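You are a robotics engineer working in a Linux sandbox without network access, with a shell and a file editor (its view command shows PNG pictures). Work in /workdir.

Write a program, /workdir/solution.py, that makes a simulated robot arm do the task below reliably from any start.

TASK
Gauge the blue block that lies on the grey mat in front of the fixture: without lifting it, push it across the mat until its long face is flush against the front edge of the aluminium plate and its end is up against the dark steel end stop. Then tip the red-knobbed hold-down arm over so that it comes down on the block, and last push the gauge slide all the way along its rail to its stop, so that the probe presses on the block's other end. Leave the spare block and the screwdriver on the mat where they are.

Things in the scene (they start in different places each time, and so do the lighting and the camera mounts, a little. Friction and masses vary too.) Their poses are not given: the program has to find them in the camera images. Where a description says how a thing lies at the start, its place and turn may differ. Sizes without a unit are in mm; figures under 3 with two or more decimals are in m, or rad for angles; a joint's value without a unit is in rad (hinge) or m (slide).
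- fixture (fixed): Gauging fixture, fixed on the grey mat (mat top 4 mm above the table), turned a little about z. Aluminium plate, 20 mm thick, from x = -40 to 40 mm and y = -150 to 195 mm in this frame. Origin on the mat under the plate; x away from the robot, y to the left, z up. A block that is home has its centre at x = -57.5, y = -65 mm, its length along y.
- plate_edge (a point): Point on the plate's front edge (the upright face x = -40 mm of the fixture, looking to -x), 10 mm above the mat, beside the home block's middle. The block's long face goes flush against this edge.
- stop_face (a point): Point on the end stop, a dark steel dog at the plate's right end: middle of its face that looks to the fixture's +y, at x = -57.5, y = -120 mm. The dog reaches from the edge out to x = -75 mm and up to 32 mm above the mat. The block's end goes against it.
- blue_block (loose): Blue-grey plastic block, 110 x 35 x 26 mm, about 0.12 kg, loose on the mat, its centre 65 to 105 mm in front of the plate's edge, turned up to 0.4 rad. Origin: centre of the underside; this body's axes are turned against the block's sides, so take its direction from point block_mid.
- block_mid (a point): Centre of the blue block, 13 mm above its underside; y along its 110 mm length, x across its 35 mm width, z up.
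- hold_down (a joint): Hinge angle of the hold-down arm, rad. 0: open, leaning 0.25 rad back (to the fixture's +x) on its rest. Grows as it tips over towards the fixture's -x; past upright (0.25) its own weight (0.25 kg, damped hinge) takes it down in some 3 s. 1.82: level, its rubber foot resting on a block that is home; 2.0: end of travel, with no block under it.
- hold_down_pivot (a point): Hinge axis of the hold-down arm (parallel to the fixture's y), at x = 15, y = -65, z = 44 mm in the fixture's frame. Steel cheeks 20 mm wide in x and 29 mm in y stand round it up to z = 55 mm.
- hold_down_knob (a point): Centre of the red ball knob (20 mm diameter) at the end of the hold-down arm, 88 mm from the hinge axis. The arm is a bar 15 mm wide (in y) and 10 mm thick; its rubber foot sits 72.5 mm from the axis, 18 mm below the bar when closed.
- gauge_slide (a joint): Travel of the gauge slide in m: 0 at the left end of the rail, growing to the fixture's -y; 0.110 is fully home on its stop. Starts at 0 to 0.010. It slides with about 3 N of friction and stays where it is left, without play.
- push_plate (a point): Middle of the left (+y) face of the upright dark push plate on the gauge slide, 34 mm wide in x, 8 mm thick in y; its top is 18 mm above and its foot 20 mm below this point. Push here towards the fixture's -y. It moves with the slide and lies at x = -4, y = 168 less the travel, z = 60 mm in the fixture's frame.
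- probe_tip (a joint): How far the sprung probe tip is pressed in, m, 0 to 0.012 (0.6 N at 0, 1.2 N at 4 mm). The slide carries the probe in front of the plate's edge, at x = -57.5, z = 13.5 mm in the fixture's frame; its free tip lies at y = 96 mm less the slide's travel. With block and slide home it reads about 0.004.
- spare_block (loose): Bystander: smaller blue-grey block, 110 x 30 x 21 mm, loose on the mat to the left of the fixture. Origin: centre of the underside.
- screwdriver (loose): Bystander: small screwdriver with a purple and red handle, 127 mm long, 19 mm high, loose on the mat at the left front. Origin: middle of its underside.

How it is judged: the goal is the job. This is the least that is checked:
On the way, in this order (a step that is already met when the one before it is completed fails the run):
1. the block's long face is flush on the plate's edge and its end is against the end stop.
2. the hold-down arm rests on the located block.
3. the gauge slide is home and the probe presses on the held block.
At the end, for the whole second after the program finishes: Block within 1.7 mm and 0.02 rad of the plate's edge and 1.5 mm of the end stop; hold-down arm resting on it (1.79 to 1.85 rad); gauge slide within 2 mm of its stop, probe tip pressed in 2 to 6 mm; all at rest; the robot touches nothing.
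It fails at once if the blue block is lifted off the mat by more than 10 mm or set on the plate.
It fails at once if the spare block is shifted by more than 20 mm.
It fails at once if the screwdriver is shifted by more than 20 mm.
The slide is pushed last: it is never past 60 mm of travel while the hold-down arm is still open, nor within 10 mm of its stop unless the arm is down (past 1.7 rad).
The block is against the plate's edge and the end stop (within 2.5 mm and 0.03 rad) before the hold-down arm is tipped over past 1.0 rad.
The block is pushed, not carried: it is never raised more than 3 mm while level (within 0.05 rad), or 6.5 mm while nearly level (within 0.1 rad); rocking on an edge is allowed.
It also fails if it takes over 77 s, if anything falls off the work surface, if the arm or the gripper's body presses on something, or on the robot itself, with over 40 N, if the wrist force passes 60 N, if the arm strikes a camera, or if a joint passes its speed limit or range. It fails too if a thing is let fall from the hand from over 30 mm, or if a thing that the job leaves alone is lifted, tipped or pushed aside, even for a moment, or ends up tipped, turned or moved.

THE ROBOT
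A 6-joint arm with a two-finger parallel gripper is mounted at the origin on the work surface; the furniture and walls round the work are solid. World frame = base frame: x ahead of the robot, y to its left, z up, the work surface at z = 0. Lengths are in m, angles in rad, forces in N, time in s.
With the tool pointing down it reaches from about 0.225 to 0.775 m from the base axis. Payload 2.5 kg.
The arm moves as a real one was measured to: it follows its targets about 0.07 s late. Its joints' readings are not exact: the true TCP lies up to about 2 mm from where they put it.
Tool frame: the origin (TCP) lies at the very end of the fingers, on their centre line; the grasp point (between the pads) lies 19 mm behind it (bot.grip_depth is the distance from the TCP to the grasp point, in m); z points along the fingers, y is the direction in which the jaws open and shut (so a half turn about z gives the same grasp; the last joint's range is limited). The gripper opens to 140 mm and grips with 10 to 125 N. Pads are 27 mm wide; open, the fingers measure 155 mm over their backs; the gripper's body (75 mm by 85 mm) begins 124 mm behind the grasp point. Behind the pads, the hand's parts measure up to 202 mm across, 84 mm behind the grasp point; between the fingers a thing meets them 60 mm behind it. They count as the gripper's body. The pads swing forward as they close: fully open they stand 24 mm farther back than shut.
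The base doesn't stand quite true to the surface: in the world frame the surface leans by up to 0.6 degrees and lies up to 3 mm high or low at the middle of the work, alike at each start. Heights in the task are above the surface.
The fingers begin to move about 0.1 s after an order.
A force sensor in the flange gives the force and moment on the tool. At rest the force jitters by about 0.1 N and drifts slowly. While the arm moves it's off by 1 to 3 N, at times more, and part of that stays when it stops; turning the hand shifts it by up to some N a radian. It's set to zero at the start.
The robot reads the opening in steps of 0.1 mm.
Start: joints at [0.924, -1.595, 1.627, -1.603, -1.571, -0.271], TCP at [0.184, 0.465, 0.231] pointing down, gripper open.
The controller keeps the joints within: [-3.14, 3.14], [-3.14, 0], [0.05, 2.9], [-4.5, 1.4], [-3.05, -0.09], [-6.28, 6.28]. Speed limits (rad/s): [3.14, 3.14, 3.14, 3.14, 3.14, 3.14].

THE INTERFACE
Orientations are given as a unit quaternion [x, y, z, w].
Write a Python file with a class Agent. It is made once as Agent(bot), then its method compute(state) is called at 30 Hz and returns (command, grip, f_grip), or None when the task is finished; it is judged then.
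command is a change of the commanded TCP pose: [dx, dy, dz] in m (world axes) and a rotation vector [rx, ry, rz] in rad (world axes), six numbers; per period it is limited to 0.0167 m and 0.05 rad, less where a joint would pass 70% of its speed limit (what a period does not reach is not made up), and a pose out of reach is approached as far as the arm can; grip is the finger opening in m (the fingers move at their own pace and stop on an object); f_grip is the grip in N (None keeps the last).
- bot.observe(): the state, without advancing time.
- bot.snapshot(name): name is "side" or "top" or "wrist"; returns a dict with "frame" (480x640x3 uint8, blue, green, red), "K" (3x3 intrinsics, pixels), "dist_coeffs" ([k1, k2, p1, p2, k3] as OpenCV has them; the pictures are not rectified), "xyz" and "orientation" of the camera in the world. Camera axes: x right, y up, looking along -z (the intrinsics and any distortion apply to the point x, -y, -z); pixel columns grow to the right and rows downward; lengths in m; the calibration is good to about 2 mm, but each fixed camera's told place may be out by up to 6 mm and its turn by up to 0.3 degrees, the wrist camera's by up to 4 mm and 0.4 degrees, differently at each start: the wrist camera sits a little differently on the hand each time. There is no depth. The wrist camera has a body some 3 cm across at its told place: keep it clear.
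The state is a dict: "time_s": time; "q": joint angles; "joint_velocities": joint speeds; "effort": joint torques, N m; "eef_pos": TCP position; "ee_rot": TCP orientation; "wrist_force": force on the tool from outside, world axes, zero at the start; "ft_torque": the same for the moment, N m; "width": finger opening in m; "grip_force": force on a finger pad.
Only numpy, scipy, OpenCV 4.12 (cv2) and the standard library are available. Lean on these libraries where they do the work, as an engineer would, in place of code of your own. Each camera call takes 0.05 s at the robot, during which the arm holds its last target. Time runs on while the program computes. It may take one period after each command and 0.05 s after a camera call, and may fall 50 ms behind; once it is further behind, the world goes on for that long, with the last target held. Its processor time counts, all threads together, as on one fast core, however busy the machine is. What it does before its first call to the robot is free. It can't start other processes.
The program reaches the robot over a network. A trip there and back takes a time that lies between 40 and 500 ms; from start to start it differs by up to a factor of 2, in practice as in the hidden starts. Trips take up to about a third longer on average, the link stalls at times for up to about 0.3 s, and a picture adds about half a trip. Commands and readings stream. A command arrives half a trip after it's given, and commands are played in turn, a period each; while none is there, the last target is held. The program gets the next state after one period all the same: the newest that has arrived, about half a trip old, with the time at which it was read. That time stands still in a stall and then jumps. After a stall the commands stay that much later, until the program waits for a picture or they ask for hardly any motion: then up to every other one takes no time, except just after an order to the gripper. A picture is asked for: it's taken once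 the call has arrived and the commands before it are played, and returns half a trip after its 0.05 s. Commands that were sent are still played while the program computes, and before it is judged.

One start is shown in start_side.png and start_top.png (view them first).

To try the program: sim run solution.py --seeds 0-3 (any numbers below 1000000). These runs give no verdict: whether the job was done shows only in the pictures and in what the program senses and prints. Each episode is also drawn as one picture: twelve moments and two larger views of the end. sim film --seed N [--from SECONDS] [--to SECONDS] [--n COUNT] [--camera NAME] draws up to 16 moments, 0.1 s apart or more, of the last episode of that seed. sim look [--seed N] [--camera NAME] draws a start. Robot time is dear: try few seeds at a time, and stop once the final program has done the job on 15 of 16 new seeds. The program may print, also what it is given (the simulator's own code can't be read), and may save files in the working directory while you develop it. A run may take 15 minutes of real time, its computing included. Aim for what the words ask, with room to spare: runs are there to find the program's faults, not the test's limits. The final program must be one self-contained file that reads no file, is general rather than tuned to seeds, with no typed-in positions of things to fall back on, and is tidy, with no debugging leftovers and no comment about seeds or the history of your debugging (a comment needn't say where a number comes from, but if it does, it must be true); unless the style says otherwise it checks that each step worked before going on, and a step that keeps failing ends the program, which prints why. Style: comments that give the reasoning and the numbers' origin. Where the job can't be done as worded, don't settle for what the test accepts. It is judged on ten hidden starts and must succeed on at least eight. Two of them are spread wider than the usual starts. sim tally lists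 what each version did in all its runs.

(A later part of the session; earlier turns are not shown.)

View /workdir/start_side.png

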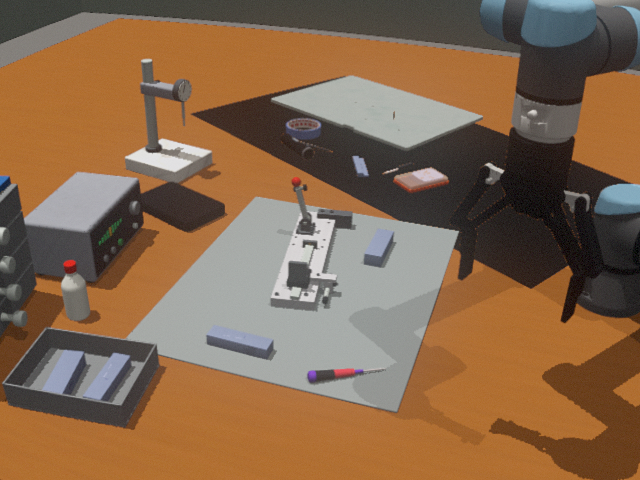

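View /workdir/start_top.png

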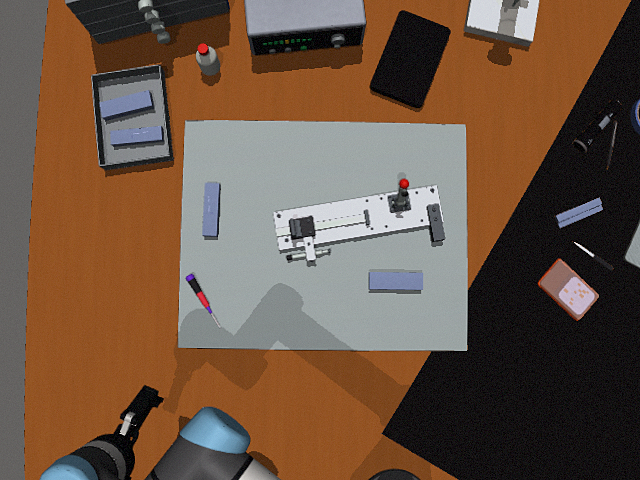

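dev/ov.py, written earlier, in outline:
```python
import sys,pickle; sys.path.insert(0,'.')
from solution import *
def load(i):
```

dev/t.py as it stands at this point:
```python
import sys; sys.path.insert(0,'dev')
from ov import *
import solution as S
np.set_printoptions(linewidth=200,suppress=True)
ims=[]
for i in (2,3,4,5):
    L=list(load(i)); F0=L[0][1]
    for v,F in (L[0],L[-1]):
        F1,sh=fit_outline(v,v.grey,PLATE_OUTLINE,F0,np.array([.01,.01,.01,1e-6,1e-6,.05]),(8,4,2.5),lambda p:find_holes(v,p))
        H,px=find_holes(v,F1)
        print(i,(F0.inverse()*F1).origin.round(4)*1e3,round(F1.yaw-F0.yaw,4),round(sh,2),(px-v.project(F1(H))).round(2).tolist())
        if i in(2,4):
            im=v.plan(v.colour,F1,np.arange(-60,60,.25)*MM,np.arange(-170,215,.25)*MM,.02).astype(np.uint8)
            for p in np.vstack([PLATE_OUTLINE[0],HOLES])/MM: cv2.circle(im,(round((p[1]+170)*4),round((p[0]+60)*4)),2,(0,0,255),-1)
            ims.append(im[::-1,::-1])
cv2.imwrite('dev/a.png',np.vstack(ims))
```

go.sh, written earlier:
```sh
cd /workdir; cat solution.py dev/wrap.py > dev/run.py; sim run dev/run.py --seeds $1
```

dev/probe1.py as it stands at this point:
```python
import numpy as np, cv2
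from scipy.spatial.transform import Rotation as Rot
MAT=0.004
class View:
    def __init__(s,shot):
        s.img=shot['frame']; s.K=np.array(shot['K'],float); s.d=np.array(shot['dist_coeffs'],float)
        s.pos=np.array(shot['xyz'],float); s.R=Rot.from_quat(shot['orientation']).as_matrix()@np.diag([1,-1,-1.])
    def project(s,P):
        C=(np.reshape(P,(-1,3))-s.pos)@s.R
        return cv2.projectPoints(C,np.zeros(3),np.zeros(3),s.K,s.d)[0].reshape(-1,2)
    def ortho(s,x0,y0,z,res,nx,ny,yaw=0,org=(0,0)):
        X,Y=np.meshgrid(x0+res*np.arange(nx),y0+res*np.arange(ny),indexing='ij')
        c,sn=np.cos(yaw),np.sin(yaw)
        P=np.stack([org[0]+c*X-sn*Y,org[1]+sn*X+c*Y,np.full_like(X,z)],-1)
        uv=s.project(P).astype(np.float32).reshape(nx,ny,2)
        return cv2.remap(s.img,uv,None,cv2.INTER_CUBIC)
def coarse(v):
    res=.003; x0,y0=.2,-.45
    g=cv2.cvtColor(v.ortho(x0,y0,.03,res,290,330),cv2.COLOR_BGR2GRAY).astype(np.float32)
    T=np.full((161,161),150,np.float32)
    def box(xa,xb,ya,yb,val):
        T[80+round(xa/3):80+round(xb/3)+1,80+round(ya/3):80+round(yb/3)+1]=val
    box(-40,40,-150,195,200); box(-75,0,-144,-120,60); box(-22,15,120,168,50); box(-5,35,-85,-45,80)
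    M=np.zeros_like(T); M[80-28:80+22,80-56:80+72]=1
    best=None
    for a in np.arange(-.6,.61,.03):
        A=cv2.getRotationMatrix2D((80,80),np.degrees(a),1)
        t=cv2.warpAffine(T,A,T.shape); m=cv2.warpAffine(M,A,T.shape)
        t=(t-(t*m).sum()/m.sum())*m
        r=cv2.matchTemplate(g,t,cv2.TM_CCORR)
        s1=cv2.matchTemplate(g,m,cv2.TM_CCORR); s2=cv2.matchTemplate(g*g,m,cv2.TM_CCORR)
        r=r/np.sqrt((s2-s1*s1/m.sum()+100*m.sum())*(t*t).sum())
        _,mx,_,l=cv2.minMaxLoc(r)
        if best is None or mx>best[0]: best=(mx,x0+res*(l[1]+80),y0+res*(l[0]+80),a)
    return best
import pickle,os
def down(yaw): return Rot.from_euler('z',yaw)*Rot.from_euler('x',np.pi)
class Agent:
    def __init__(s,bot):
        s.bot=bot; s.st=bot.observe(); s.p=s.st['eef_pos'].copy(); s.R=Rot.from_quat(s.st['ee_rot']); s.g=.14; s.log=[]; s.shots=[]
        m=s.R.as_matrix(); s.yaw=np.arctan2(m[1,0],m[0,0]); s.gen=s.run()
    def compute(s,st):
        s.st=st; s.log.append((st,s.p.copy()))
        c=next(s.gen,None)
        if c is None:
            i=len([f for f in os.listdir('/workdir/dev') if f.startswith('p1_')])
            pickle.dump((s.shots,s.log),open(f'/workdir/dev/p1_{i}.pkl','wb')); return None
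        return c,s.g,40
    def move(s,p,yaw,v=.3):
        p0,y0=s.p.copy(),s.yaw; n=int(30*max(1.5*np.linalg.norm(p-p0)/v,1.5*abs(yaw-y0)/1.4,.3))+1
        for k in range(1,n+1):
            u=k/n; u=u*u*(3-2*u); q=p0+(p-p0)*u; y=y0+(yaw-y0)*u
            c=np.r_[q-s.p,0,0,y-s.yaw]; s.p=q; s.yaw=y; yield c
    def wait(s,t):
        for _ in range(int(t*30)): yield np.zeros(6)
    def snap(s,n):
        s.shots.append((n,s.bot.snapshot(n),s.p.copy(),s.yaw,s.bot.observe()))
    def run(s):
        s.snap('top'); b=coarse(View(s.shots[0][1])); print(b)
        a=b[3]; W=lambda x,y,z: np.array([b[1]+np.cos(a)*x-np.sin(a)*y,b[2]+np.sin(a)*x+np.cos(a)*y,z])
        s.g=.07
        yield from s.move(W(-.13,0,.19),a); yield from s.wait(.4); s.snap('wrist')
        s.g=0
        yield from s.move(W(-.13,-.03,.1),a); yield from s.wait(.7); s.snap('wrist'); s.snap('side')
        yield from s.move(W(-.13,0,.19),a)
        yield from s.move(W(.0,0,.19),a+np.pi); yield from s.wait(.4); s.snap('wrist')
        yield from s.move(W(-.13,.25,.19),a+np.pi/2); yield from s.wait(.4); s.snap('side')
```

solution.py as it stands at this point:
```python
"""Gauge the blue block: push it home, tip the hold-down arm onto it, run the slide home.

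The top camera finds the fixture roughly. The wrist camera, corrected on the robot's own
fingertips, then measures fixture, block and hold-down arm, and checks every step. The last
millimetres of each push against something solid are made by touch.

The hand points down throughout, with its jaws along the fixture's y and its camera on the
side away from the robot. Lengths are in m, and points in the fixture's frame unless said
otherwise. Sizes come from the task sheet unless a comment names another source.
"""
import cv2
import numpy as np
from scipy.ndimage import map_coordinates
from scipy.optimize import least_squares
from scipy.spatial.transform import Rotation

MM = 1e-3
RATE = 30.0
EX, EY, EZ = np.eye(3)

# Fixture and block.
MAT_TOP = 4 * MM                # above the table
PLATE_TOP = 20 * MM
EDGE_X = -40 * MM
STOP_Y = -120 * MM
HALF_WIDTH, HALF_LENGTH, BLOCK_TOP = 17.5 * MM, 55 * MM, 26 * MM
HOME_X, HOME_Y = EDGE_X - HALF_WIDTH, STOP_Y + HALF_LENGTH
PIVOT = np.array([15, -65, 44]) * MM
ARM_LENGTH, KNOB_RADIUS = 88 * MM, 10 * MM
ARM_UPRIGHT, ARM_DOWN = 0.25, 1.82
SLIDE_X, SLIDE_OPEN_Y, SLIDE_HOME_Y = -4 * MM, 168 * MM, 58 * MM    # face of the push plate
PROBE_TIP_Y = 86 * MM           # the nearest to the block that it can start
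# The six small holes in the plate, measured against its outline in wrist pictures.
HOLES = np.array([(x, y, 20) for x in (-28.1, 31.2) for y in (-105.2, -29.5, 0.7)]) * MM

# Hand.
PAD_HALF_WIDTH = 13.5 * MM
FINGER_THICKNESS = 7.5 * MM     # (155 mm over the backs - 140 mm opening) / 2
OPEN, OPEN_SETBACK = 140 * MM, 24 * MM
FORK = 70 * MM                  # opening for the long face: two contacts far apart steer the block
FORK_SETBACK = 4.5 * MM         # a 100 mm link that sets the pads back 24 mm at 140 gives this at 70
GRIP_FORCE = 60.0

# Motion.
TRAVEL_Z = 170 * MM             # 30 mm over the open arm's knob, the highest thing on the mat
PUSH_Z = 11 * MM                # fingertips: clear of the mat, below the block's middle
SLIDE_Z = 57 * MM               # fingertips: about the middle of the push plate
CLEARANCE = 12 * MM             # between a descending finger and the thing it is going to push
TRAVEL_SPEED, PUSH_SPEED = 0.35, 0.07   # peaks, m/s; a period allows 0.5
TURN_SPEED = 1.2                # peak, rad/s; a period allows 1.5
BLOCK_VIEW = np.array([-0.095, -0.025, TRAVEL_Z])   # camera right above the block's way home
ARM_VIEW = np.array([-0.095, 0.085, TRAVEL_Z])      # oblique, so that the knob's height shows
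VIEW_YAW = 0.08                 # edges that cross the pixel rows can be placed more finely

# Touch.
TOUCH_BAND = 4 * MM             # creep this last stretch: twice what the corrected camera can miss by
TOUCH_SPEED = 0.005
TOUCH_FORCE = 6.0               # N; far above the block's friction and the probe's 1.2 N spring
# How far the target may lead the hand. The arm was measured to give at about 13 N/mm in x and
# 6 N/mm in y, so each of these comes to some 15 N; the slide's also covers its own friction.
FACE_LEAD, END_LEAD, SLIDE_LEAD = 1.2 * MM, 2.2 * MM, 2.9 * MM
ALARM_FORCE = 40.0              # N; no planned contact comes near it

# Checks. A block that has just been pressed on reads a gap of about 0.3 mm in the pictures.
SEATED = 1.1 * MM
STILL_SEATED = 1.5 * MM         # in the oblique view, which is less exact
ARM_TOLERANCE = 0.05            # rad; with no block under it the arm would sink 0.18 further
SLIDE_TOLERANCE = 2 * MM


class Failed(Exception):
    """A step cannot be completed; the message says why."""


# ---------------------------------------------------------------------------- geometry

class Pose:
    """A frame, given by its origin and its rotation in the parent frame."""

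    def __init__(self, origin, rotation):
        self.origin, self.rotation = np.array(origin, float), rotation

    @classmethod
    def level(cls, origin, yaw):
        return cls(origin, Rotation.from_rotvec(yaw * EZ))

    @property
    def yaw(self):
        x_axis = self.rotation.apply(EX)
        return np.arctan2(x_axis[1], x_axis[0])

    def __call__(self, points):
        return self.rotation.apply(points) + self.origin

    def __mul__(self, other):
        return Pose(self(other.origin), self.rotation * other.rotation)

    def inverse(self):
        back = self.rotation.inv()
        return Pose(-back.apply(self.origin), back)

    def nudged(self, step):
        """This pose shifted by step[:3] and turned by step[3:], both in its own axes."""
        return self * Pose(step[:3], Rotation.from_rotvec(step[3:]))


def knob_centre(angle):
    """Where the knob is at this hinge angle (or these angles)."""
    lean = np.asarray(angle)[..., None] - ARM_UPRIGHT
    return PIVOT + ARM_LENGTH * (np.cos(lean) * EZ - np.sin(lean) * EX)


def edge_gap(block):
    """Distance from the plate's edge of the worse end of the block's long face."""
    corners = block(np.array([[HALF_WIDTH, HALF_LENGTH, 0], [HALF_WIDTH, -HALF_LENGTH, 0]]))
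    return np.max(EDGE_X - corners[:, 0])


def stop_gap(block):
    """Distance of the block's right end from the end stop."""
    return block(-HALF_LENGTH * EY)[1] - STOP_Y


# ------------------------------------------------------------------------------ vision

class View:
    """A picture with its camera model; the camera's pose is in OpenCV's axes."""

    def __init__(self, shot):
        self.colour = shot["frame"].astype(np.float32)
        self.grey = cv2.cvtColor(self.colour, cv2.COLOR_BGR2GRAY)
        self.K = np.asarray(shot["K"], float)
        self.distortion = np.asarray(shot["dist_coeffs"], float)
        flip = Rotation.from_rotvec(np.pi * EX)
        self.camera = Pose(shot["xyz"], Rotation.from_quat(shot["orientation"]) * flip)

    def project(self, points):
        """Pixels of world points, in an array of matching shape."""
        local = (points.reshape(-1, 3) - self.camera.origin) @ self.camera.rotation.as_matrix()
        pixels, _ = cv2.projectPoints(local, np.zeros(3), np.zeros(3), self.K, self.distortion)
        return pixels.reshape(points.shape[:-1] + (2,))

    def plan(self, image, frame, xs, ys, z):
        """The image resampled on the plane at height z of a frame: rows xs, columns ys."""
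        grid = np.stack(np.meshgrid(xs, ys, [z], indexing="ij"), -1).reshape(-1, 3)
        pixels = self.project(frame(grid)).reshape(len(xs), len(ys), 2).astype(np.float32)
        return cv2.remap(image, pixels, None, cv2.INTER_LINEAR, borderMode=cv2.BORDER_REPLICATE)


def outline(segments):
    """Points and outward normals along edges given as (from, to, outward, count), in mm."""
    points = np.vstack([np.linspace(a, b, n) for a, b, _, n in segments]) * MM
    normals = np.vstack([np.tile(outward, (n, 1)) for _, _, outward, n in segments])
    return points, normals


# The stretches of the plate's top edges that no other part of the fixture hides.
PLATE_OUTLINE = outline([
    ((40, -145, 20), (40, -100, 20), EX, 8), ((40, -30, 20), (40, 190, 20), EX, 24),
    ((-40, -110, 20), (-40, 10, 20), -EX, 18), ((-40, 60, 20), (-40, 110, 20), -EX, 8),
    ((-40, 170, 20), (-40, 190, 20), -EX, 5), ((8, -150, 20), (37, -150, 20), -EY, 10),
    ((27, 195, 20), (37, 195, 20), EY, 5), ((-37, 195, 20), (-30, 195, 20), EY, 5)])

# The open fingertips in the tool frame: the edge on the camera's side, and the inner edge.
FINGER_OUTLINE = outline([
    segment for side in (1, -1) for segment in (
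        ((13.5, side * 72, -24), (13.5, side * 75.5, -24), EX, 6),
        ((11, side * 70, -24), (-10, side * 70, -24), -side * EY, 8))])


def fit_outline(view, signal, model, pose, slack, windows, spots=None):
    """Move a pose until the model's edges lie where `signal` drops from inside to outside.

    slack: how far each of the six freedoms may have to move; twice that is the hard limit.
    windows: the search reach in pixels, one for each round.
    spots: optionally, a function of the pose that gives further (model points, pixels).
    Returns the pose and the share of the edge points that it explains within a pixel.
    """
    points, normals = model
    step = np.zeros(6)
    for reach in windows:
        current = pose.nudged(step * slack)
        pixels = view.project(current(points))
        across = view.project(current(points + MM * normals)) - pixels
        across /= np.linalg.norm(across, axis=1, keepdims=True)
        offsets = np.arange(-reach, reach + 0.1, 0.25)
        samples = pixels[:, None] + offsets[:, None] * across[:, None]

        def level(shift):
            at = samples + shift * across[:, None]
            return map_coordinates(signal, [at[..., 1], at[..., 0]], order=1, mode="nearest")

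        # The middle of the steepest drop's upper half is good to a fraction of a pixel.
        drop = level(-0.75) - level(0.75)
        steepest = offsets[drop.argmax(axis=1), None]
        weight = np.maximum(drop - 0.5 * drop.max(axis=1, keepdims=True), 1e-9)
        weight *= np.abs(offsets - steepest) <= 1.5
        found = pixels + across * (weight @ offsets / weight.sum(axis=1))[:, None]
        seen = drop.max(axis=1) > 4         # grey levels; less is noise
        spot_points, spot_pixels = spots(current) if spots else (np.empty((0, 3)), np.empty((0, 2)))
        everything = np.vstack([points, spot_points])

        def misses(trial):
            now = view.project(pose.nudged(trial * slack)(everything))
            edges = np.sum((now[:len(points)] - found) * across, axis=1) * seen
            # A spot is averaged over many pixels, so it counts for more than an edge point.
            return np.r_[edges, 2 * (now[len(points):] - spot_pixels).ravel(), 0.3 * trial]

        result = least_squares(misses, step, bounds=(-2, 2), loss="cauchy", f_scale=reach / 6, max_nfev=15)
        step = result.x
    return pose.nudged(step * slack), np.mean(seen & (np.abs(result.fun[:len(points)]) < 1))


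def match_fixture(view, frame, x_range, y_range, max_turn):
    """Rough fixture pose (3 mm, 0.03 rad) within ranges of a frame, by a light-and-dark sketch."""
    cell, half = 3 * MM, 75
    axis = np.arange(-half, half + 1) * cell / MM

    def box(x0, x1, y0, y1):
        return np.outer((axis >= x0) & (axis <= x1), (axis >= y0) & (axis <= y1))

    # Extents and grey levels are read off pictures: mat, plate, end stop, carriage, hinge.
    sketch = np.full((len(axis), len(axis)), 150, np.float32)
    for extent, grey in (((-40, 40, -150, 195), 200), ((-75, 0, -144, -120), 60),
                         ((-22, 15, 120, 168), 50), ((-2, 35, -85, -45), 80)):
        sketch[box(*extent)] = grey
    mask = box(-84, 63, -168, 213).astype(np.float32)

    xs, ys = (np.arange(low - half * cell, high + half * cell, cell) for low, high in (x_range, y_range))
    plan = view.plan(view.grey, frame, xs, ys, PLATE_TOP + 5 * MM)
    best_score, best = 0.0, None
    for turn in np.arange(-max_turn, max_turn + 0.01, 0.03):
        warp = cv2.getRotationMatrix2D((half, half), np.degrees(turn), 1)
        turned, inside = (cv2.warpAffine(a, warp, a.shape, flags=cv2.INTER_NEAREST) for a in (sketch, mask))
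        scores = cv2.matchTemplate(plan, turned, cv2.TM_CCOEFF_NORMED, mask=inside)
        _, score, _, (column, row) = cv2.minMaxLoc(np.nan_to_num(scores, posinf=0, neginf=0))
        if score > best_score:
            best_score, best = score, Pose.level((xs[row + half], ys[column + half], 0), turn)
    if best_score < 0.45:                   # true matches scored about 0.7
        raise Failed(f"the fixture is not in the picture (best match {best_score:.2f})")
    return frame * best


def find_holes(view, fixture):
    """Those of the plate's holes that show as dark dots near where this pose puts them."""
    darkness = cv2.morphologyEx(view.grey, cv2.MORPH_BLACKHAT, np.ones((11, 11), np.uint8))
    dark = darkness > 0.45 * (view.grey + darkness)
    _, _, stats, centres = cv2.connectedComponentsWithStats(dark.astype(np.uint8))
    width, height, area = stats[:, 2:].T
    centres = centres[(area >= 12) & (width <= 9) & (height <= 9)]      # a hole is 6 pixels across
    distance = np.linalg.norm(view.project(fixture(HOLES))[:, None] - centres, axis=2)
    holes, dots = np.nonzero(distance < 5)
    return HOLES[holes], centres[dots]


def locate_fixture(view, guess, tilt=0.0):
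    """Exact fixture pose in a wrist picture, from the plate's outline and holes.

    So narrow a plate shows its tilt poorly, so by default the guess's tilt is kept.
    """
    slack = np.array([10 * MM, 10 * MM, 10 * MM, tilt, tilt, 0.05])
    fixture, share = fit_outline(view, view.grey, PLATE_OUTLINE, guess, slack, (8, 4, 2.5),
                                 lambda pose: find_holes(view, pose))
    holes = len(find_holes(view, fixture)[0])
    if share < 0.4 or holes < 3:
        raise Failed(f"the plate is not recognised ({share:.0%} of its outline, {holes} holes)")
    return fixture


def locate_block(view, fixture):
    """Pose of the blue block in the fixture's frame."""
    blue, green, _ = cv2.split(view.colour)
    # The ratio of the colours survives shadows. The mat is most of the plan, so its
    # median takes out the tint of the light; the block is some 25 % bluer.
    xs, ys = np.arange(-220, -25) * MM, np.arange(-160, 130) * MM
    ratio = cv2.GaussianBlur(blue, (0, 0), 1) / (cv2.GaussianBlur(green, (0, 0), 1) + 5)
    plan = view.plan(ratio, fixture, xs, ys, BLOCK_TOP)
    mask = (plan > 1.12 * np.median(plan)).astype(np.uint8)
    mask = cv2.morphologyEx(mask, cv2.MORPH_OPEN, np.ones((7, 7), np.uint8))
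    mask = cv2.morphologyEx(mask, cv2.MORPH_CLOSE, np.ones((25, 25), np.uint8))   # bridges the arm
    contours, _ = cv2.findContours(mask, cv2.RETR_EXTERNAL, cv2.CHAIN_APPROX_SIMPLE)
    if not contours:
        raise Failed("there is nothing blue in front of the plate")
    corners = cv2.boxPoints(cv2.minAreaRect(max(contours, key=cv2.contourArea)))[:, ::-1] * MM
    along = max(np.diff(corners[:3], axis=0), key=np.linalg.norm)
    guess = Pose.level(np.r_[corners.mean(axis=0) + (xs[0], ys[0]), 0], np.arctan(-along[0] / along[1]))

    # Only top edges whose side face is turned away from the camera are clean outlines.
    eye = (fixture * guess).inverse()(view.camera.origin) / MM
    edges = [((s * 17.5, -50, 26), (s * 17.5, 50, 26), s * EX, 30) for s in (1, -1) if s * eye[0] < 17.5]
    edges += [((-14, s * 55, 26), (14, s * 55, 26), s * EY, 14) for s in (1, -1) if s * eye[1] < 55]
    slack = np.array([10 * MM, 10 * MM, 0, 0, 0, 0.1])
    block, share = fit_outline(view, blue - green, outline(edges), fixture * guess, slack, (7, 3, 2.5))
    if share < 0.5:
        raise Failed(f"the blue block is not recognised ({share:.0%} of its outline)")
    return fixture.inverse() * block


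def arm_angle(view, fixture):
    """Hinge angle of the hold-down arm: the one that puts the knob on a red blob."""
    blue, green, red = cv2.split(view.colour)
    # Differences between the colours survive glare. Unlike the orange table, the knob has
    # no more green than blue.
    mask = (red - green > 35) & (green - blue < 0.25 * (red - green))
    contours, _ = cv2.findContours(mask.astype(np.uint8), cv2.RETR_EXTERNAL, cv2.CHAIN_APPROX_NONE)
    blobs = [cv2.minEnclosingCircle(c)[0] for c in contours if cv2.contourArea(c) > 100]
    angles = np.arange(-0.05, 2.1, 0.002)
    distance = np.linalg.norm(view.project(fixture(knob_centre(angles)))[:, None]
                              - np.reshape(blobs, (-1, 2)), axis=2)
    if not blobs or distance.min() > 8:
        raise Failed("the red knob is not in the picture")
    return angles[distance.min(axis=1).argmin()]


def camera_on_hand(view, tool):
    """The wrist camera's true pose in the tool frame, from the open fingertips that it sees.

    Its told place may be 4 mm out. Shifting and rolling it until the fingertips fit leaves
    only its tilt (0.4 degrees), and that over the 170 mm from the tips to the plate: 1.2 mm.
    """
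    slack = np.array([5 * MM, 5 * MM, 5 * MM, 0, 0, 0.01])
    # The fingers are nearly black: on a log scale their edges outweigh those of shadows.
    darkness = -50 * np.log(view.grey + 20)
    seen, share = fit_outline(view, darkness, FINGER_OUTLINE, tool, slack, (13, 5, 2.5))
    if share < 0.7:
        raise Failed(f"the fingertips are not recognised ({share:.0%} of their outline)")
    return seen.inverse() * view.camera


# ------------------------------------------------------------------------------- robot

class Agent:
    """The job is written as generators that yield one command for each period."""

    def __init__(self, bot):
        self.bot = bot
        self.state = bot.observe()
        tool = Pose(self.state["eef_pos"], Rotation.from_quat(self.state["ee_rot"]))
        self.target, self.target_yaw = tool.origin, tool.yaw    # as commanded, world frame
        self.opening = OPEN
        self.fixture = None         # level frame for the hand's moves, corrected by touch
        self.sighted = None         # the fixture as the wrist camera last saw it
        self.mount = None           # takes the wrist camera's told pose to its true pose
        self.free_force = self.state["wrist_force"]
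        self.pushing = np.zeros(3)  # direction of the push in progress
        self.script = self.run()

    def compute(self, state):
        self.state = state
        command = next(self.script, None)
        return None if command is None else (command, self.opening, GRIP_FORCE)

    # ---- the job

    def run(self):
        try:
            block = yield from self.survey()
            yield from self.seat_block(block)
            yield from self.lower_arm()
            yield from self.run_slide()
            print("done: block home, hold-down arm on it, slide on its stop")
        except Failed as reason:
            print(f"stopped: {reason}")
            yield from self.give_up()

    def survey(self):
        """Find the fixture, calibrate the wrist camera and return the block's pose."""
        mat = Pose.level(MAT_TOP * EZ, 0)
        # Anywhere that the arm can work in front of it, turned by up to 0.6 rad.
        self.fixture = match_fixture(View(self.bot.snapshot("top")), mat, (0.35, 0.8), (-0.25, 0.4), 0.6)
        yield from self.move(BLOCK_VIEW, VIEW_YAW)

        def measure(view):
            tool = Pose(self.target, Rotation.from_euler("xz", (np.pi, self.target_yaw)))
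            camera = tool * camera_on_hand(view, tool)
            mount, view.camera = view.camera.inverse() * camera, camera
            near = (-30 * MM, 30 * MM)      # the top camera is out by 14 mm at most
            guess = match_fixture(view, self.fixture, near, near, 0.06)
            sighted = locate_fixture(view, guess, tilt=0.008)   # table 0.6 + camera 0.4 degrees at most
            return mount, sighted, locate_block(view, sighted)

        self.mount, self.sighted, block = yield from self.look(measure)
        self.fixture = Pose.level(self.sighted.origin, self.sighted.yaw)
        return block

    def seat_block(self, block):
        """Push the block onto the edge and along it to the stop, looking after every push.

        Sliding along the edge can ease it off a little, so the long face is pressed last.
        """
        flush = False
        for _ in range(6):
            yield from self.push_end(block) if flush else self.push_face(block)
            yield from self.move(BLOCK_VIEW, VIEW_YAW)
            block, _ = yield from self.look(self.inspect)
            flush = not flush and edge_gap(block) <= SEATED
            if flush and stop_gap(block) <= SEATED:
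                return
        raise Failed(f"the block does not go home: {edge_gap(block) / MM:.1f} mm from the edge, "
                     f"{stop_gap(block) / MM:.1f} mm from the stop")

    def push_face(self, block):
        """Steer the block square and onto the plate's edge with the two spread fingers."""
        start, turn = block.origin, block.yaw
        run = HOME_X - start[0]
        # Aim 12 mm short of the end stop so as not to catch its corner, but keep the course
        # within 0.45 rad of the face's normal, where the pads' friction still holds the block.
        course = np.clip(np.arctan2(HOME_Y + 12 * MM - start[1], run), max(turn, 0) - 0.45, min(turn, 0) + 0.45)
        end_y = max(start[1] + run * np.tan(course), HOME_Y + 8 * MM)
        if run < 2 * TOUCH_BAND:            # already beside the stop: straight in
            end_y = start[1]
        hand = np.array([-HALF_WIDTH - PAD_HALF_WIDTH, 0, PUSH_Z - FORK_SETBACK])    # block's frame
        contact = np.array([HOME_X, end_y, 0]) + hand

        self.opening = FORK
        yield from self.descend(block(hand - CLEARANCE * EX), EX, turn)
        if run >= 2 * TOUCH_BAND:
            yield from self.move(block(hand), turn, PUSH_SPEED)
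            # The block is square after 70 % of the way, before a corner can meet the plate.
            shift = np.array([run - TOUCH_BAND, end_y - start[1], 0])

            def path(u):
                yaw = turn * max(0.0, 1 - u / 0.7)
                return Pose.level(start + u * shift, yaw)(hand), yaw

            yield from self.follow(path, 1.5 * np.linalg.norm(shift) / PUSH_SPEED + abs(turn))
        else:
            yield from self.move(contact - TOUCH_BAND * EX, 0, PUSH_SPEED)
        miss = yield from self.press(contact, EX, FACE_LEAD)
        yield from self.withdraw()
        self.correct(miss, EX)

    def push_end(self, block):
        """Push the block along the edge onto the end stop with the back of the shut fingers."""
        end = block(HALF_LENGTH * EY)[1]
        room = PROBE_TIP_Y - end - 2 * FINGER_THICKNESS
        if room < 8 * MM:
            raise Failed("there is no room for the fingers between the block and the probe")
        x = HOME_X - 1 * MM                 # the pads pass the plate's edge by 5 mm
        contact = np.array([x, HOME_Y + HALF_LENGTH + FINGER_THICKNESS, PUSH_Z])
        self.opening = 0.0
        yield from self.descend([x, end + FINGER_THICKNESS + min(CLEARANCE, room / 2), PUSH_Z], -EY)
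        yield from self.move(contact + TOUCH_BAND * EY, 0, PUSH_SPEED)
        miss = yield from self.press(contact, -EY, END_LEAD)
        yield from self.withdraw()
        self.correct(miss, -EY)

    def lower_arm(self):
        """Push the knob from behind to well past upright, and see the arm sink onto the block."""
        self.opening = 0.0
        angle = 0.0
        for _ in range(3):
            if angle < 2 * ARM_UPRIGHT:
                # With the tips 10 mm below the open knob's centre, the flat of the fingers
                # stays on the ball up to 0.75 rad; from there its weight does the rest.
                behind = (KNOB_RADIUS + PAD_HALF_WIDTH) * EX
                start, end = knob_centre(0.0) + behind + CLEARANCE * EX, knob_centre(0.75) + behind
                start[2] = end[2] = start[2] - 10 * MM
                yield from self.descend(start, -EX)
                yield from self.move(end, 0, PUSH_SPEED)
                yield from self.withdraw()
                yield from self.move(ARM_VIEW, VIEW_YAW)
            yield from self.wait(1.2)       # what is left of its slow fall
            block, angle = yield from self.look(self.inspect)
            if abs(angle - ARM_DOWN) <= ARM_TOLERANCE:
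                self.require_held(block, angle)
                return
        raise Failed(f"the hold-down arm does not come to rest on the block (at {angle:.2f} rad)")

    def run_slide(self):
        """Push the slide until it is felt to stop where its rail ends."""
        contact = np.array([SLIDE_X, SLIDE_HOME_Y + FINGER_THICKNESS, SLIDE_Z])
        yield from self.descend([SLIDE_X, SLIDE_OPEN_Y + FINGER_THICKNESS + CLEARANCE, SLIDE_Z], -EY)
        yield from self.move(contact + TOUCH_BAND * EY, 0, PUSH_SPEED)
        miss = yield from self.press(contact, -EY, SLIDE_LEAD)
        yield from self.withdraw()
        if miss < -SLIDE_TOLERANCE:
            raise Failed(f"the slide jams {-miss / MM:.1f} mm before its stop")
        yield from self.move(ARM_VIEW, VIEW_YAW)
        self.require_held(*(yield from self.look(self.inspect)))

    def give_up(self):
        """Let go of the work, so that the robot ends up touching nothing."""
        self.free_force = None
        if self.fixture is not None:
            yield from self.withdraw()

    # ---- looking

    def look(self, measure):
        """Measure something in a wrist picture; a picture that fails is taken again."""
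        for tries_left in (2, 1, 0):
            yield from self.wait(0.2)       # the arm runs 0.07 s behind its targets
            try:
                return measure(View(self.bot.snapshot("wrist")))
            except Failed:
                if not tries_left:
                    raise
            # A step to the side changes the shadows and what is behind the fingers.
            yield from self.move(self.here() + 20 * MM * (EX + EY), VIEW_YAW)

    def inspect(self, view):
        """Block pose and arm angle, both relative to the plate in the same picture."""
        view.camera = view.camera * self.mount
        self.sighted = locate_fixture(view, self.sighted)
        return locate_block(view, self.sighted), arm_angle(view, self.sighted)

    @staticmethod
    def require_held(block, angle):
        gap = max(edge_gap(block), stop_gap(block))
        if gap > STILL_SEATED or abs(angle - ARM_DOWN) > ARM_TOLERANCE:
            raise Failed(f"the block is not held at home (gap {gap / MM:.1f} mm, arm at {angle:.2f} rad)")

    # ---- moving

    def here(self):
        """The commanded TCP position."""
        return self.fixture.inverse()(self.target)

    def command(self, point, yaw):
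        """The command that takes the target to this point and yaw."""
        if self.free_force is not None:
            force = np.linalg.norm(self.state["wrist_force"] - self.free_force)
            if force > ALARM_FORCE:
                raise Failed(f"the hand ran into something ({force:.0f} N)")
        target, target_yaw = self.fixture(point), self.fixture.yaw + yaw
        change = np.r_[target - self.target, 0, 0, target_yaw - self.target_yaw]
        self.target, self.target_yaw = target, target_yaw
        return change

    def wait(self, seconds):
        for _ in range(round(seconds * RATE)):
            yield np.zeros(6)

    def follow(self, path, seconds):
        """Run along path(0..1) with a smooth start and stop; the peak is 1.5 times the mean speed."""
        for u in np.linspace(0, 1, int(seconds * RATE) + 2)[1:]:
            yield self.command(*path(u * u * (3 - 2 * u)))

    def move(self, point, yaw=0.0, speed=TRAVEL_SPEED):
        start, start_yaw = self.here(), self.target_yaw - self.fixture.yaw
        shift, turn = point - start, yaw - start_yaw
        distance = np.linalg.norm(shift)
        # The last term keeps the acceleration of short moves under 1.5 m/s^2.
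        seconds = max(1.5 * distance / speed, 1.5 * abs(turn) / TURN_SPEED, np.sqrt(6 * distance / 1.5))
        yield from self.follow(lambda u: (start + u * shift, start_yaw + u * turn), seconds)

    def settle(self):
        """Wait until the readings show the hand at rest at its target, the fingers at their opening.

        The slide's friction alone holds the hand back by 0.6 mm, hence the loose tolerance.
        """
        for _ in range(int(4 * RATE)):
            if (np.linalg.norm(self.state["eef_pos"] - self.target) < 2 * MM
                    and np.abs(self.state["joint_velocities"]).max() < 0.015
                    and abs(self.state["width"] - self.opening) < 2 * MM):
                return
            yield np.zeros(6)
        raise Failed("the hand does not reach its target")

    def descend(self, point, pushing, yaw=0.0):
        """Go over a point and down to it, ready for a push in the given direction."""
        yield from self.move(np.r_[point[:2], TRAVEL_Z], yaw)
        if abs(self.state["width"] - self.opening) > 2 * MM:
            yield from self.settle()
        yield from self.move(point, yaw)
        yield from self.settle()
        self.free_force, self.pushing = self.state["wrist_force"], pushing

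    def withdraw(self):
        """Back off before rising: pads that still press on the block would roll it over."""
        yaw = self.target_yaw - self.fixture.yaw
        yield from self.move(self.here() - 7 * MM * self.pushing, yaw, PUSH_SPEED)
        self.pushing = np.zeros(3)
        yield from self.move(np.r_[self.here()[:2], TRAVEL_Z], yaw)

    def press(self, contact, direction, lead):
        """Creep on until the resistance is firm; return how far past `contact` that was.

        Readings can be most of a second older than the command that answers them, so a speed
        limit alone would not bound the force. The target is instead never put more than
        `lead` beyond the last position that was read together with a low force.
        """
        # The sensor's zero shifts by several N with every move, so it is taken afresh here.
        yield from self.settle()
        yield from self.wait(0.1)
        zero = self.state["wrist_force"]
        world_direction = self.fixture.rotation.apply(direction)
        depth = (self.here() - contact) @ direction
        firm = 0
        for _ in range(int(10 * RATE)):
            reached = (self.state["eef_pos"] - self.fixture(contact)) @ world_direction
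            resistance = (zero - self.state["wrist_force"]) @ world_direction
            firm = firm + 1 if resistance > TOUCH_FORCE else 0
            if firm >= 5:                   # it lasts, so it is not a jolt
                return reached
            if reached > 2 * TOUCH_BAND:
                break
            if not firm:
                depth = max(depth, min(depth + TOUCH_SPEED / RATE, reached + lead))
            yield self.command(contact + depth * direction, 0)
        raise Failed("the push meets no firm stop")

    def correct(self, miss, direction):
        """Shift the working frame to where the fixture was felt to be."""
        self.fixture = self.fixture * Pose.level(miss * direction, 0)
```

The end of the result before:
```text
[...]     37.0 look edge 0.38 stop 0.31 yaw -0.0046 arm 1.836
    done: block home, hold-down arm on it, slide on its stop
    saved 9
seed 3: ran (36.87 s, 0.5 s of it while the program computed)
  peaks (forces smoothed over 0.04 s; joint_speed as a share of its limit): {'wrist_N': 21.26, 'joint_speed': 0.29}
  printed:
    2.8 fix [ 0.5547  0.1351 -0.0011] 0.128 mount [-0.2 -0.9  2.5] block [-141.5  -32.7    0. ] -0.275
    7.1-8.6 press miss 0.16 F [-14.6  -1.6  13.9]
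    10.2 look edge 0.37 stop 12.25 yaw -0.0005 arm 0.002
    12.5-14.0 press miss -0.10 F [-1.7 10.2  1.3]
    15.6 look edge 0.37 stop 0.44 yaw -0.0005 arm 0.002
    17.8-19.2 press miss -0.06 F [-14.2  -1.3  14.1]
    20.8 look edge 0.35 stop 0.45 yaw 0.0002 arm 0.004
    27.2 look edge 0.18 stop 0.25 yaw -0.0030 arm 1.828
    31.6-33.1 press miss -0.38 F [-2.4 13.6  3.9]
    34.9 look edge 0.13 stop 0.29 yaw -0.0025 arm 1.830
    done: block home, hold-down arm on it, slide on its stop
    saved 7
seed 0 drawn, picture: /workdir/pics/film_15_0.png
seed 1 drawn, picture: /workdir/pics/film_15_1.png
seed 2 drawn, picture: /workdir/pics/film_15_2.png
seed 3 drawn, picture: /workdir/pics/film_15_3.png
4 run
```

```bash
cd /workdir; python3 - <<'E'
s=open('solution.py').read()
def rep(a,b,n=1):
    global s
    assert s.count(a)==n,a
    s=s.replace(a,b)
a=s.index('        yield from self.move(BLOCK_VIEW, VIEW_YAW)\n\n        def measure'); b=s.index('    def seat_block')
s=s[:a]+'''        # Done here because the fingers stand against bare table; near the fixture, the black
        # cloth can be behind them.
        self.mount = yield from self.look(self.calibrate)
        yield from self.move(BLOCK_VIEW, VIEW_YAW)
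        block = yield from self.look(self.first_sight)
        self.fixture = Pose.level(self.sighted.origin, self.sighted.yaw)
        return block

'''+s[b:]
a=s.index('    def look(self'); b=s.index('    @staticmethod\n    def require_held')
s=s[:a]+'''    def look(self, measure):
        """Measure something in a wrist picture; a picture that fails is taken again."""
        for tries_left in (2, 1, 0):
            yield from self.settle()
            yield from self.wait(0.1)
            view = View(self.bot.snapshot("wrist"))
            view.camera = view.camera * self.mount
            try:
                return measure(view)
            except Failed:
                if not tries_left:
                    raise
            # A step to the side changes the shadows, the glare and what is behind the fingers.
            yield from self.move(self.here() + 20 * MM * (EX + EY), self.yaw_here())

    def calibrate(self, view):
        tool = Pose(self.target, Rotation.from_euler("xz", (np.pi, self.target_yaw)))
        return view.camera.inverse() * tool * camera_on_hand(view, tool)

    def first_sight(self, view):
        """Block pose, after finding the plate near where the top camera put it."""
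        near = (-30 * MM, 30 * MM)          # the top camera is out by 14 mm at most
        guess = match_fixture(view, self.fixture, near, near, 0.06)
        self.sighted = locate_fixture(view, guess, tilt=0.008)  # table 0.6 + camera 0.4 degrees at most
        return locate_block(view, self.sighted)

    def sight_block(self, view):
        """Block pose relative to the plate in the same picture, so that camera errors cancel."""
        self.sighted = locate_fixture(view, self.sighted)
        return locate_block(view, self.sighted)

    def sight_block_and_arm(self, view):
        block = self.sight_block(view)
        return block, arm_angle(view, self.sighted)

'''+s[b:]
rep('block, _ = yield from self.look(self.inspect)','block = yield from self.look(self.sight_block)')
rep('self.inspect','self.sight_block_and_arm',2)
rep('''self.mount = None           # takes the wrist camera's told pose to its true pose''','''self.mount = Pose.level(np.zeros(3), 0)     # from the wrist camera's told pose to its true one''')
rep('''    def command(self''','''    def yaw_here(self):
        """The commanded turn of the hand against the fixture."""
        return self.target_yaw - self.fixture.yaw

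    def command(self''')
rep('self.here(), self.target_yaw - self.fixture.yaw','self.here(), self.yaw_here()')
rep('        yaw = self.target_yaw - self.fixture.yaw\n','        yaw = self.yaw_here()\n')
rep('pushing, yaw=0.0):','pushing, yaw=0.0, height=TRAVEL_Z):')
rep('''        yield from self.move(np.r_[point[:2], TRAVEL_Z], yaw)
        if abs(self.state["width"] - self.opening) > 2 * MM:
            yield from self.settle()
''','''        yield from self.move(np.r_[point[:2], height], yaw)
        yield from self.settle()
''')
rep('''        yield from self.descend([SLIDE_X, SLIDE_OPEN_Y + FINGER_THICKNESS + CLEARANCE, SLIDE_Z], -EY)
''','''        start = [SLIDE_X, SLIDE_OPEN_Y + FINGER_THICKNESS + CLEARANCE, SLIDE_Z]
        # This is the farthest point of the job, and the arm reaches further when it is low:
        # with the knob down, 30 mm over the push plate is enough.
        yield from self.descend(start, -EY, height=108 * MM)
''')
rep('0.35, 0.07 ','0.30, 0.07 ')
rep('self.wait(1.2) ','self.wait(1.6) ')
rep('''        for _ in range(3):
            if angle''','''        for _ in range(4):
            if angle''')
rep('''The mat is most of the plan, so its
    # median takes out the tint of the light; the block is some 25 % bluer.''','''Near the plate the plan is mostly mat, so
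    # the median there takes out the tint of the light; the block is some 25 % bluer.''')
rep('np.median(plan))','np.median(plan[xs > -110 * MM]))')
open('solution.py','w').write(s)
w=open('dev/wrap.py').read()
a=w.index('    def inspect'); b=w.index('    def press')
w=w[:a]+'''    def sight_block(s,v):
        b=super().sight_block(v); print(f"{s.state['time_s']:.1f} look edge {edge_gap(b)*1e3:.2f} stop {stop_gap(b)*1e3:.2f} yaw {b.yaw:.4f} arm {arm_angle(v,s.sighted):.3f}"); return b
'''+w[b:]
open('dev/wrap.py','w').write(w)
E
cat > dev/t.py <<'E'
import sys; sys.path.insert(0,'dev')
from ov import *
def marg(v,F):
    b=locate_block(v,F); blue,green,_=cv2.split(v.colour)
    xs, ys = np.arange(-220, -25) * MM, np.arange(-160, 130) * MM
    ratio = cv2.GaussianBlur(blue, (0, 0), 1) / (cv2.GaussianBlur(green, (0, 0), 1) + 5)
    plan=v.plan(ratio,F,xs,ys,BLOCK_TOP); plan/=np.median(plan[xs>-.11])
    G=np.stack(np.meshgrid(xs,ys,[0],indexing='ij'),-1).reshape(-1,3); L=abs(b.inverse()(G)).reshape(len(xs),len(ys),3)
    ins=(L[...,0]<.014)&(L[...,1]<.051); out=(L[...,0]>.024)|(L[...,1]>.066)
    return '%.2f/%.2f/%.2f'%(np.percentile(plan[ins],20),np.median(plan[ins]),np.percentile(plan[out],99))
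if __name__=='__main__':
  for i in (6,7,8,9): print(i,[marg(v,F) for v,F in load(i)])
  for i in range(3):
    sh,log=pickle.load(open(f'dev/p1_{i}.pkl','rb')); f=match_fixture(View(sh[0][1]),Pose.level(MAT_TOP*EZ,0),(.35,.8),(-.25,.4),.6)
    print([marg(v,locate_fixture(v,match_fixture(v,f,(-.03,.03),(-.03,.03),.06))) for v in (View(sh[1][1]),View(sh[4][1]))])
E
python3 dev/t.py
```

```text
6 ['1.19/1.19/1.02', '1.19/1.19/1.02', '1.19/1.19/1.02', '1.10/1.19/1.02', '1.10/1.19/1.02']
7 ['1.17/1.17/1.02', '1.17/1.18/1.02', '1.17/1.18/1.02', '1.13/1.21/1.01', '1.13/1.21/1.01']
8 ['1.21/1.22/1.00', '1.18/1.21/1.00', '1.18/1.21/1.00', '1.13/1.18/1.01', '1.14/1.18/1.01']
9 ['1.22/1.22/1.05', '1.22/1.22/1.04', '1.22/1.22/1.04', '1.13/1.21/1.01', '1.14/1.21/1.01']
['1.22/1.23/1.04', '1.20/1.21/1.04']
['1.19/1.20/1.06', '1.19/1.19/1.06']
['1.22/1.22/1.04', '1.22/1.22/1.04']
```

```bash
cd /workdir; python3 - <<'E'
s=open('solution.py').read()
def rep(a,b,n=1):
    global s
    assert s.count(a)==n,a
    s=s.replace(a,b)
rep('the median there takes out the tint of the light; the block is some 25 % bluer.','the median there takes out the tint of the light. The block measured about 20 % bluer.')
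rep('plan > 1.12','plan > 1.10')
rep('''            yield from self.run_slide()
            print("done: block home, hold-down arm on it, slide on its stop")
''','''            miss = yield from self.run_slide()
            yield from self.move(ARM_VIEW, VIEW_YAW)
            block, angle = yield from self.look(self.sight_block_and_arm)
            self.require_held(block, angle)
            print(f"done: {describe(block)}, arm at {angle:.2f} rad, "
                  f"slide stopped {miss / MM:+.1f} mm from where its stop was expected")
''')
rep('''        yield from self.move(ARM_VIEW, VIEW_YAW)
        self.require_held(*(yield from self.look(self.sight_block_and_arm)))
''','''        return miss
''')
rep('''where its rail ends."""''','''where its rail ends; return the difference.

        The frame was last corrected by the same fingers on the end stop, so the place is well known.
        """''')
rep('''go home: {edge_gap(block) / MM:.1f} mm from the edge, "
                     f"{stop_gap(block) / MM:.1f} mm from the stop")''','''go home: {describe(block)}")''')
rep('''(gap {gap / MM:.1f} mm, arm at {angle:.2f} rad)''','''({describe(block)}, arm at {angle:.2f} rad)''')
rep('''[1] - STOP_Y
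''','''[1] - STOP_Y


def describe(block):
    return f"block {edge_gap(block) / MM:.1f} mm from the edge and {stop_gap(block) / MM:.1f} mm from the stop"
''')
rep('a gap of about 0.3 mm in','gaps of 0.3 to 0.6 mm in')
open('solution.py','w').write(s)
E
bash dev/go.sh 6-9
```

```text
seed 6: ran (39.55 s, 0.53 s of it while the program computed)
  peaks (forces smoothed over 0.04 s; joint_speed as a share of its limit): {'wrist_N': 18.98, 'joint_speed': 0.28}
  printed:
    4.0 fix [ 0.6168  0.1128 -0.0008] 0.04 mount [-1.2 -1.5  3.6] block [-105.9  -27.3   -0. ] -0.14
    7.6-9.1 press miss 0.14 F [-13.7  -0.3  12.4]
    10.8 look edge 0.60 stop 14.60 yaw -0.0020 arm 0.004
    13.5-15.0 press miss -0.24 F [-0.3 10.3  1.8]
    16.8 look edge 0.57 stop 0.40 yaw -0.0016 arm 0.002
    19.1-20.8 press miss -0.06 F [-13.7   0.3  12.7]
    22.5 look edge 0.60 stop 0.42 yaw -0.0019 arm 0.004
    29.5 look edge 0.32 stop 0.32 yaw -0.0031 arm 1.832
    34.1-35.6 press miss -0.37 F [ 0.5 14.2  2.3]
    37.5 look edge 0.32 stop 0.32 yaw -0.0035 arm 1.832
    done: block 0.3 mm from the edge and 0.3 mm from the stop, arm at 1.83 rad, slide stopped -0.4 mm from where its stop was expected
    saved 10
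seed 7: ran (43.05 s, 0.54 s of it while the program computed)
  peaks (forces smoothed over 0.04 s; joint_speed as a share of its limit): {'wrist_N': 21.46, 'joint_speed': 0.29}
  printed:
    3.9 fix [ 0.5404  0.1425 -0.0013] -0.022 mount [ 1.  -1.1  1.5] block [-133.3  -20.7    0. ] 0.253
    8.5-10.4 press miss 0.45 F [-13.4  -0.7  11.8]
    12.3 look edge 0.47 stop 29.30 yaw -0.0025 arm 0.004
    15.5-17.1 press miss -0.85 F [ 1.3 11.9 -0.5]
    18.9 look edge 0.48 stop 0.47 yaw -0.0016 arm 0.002
    21.4-23.2 press miss -0.10 F [-13.2   1.1  13.5]
    25.0 look edge 0.48 stop 0.48 yaw -0.0019 arm 0.004
    32.3 look edge 0.29 stop 0.45 yaw -0.0035 arm 1.826
    37.1-38.7 press miss -0.41 F [ 1.  14.1  0.8]
    40.6 look edge 0.32 stop 0.43 yaw -0.0036 arm 1.822
    done: block 0.3 mm from the edge and 0.4 mm from the stop, arm at 1.82 rad, slide stopped -0.4 mm from where its stop was expected
    saved 12
seed 8: ran (43.43 s, 0.55 s of it while the program computed)
  peaks (forces smoothed over 0.04 s; joint_speed as a share of its limit): {'wrist_N': 19.54, 'joint_speed': 0.29}
  printed:
    4.4 fix [ 5.253e-01  7.670e-02 -1.000e-04] 0.216 mount [ 0.5 -1.8  1.4] block [-110.4  -33.9   -0. ] -0.105
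    8.4-10.3 press miss -0.04 F [-14.3  -0.4  12. ]
    12.3 look edge 0.34 stop 12.22 yaw -0.0003 arm 0.004
    15.1-16.7 press miss -1.04 F [-3.8 10.6  4.7]
    18.6 look edge 0.42 stop 0.42 yaw -0.0015 arm 0.004
    21.2-23.1 press miss -0.07 F [-12.2  -0.7  10.6]
    25.0 look edge 0.35 stop 0.40 yaw -0.0006 arm 0.004
    32.4 look edge 0.16 stop 0.46 yaw -0.0031 arm 1.824
    37.2-38.9 press miss -0.41 F [-5.  12.6  5.4]
    41.0 look edge 0.17 stop 0.46 yaw -0.0032 arm 1.826
    done: block 0.2 mm from the edge and 0.5 mm from the stop, arm at 1.83 rad, slide stopped -0.4 mm from where its stop was expected
    saved 13
seed 9: ran (40.74 s, 0.55 s of it while the program computed)
  peaks (forces smoothed over 0.04 s; joint_speed as a share of its limit): {'wrist_N': 17.45, 'joint_speed': 0.32}
  printed:
    4.0 fix [ 0.6451  0.147  -0.    ] 0.211 mount [-2.1 -0.3  1.2] block [-116.8  -19.6   -0. ] 0.33
    8.1-9.4 press miss -0.98 F [-15.4  -2.1  11.3]
    11.0 look edge 0.46 stop 38.66 yaw -0.0017 arm -0.004
    14.3-15.7 press miss -0.69 F [-2.  10.1  1.9]
    17.5 look edge 0.58 stop 0.39 yaw -0.0015 arm -0.004
    19.8-21.5 press miss -0.19 F [-12.4  -1.1   9.6]
    23.3 look edge 0.54 stop 0.40 yaw -0.0018 arm -0.004
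    30.3 look edge 0.34 stop 0.31 yaw -0.0028 arm 1.818
    35.0-36.5 press miss -0.48 F [-3.9 10.   2.7]
    38.6 look edge 0.33 stop 0.34 yaw -0.0029 arm 1.818
    done: block 0.3 mm from the edge and 0.3 mm from the stop, arm at 1.82 rad, slide stopped -0.5 mm from where its stop was expected
    saved 11
seed 6 drawn, picture: /workdir/pics/film_19_6.png
seed 7 drawn, picture: /workdir/pics/film_19_7.png
seed 8 drawn, picture: /workdir/pics/film_19_8.png
seed 9 drawn, picture: /workdir/pics/film_19_9.png
4 run
```

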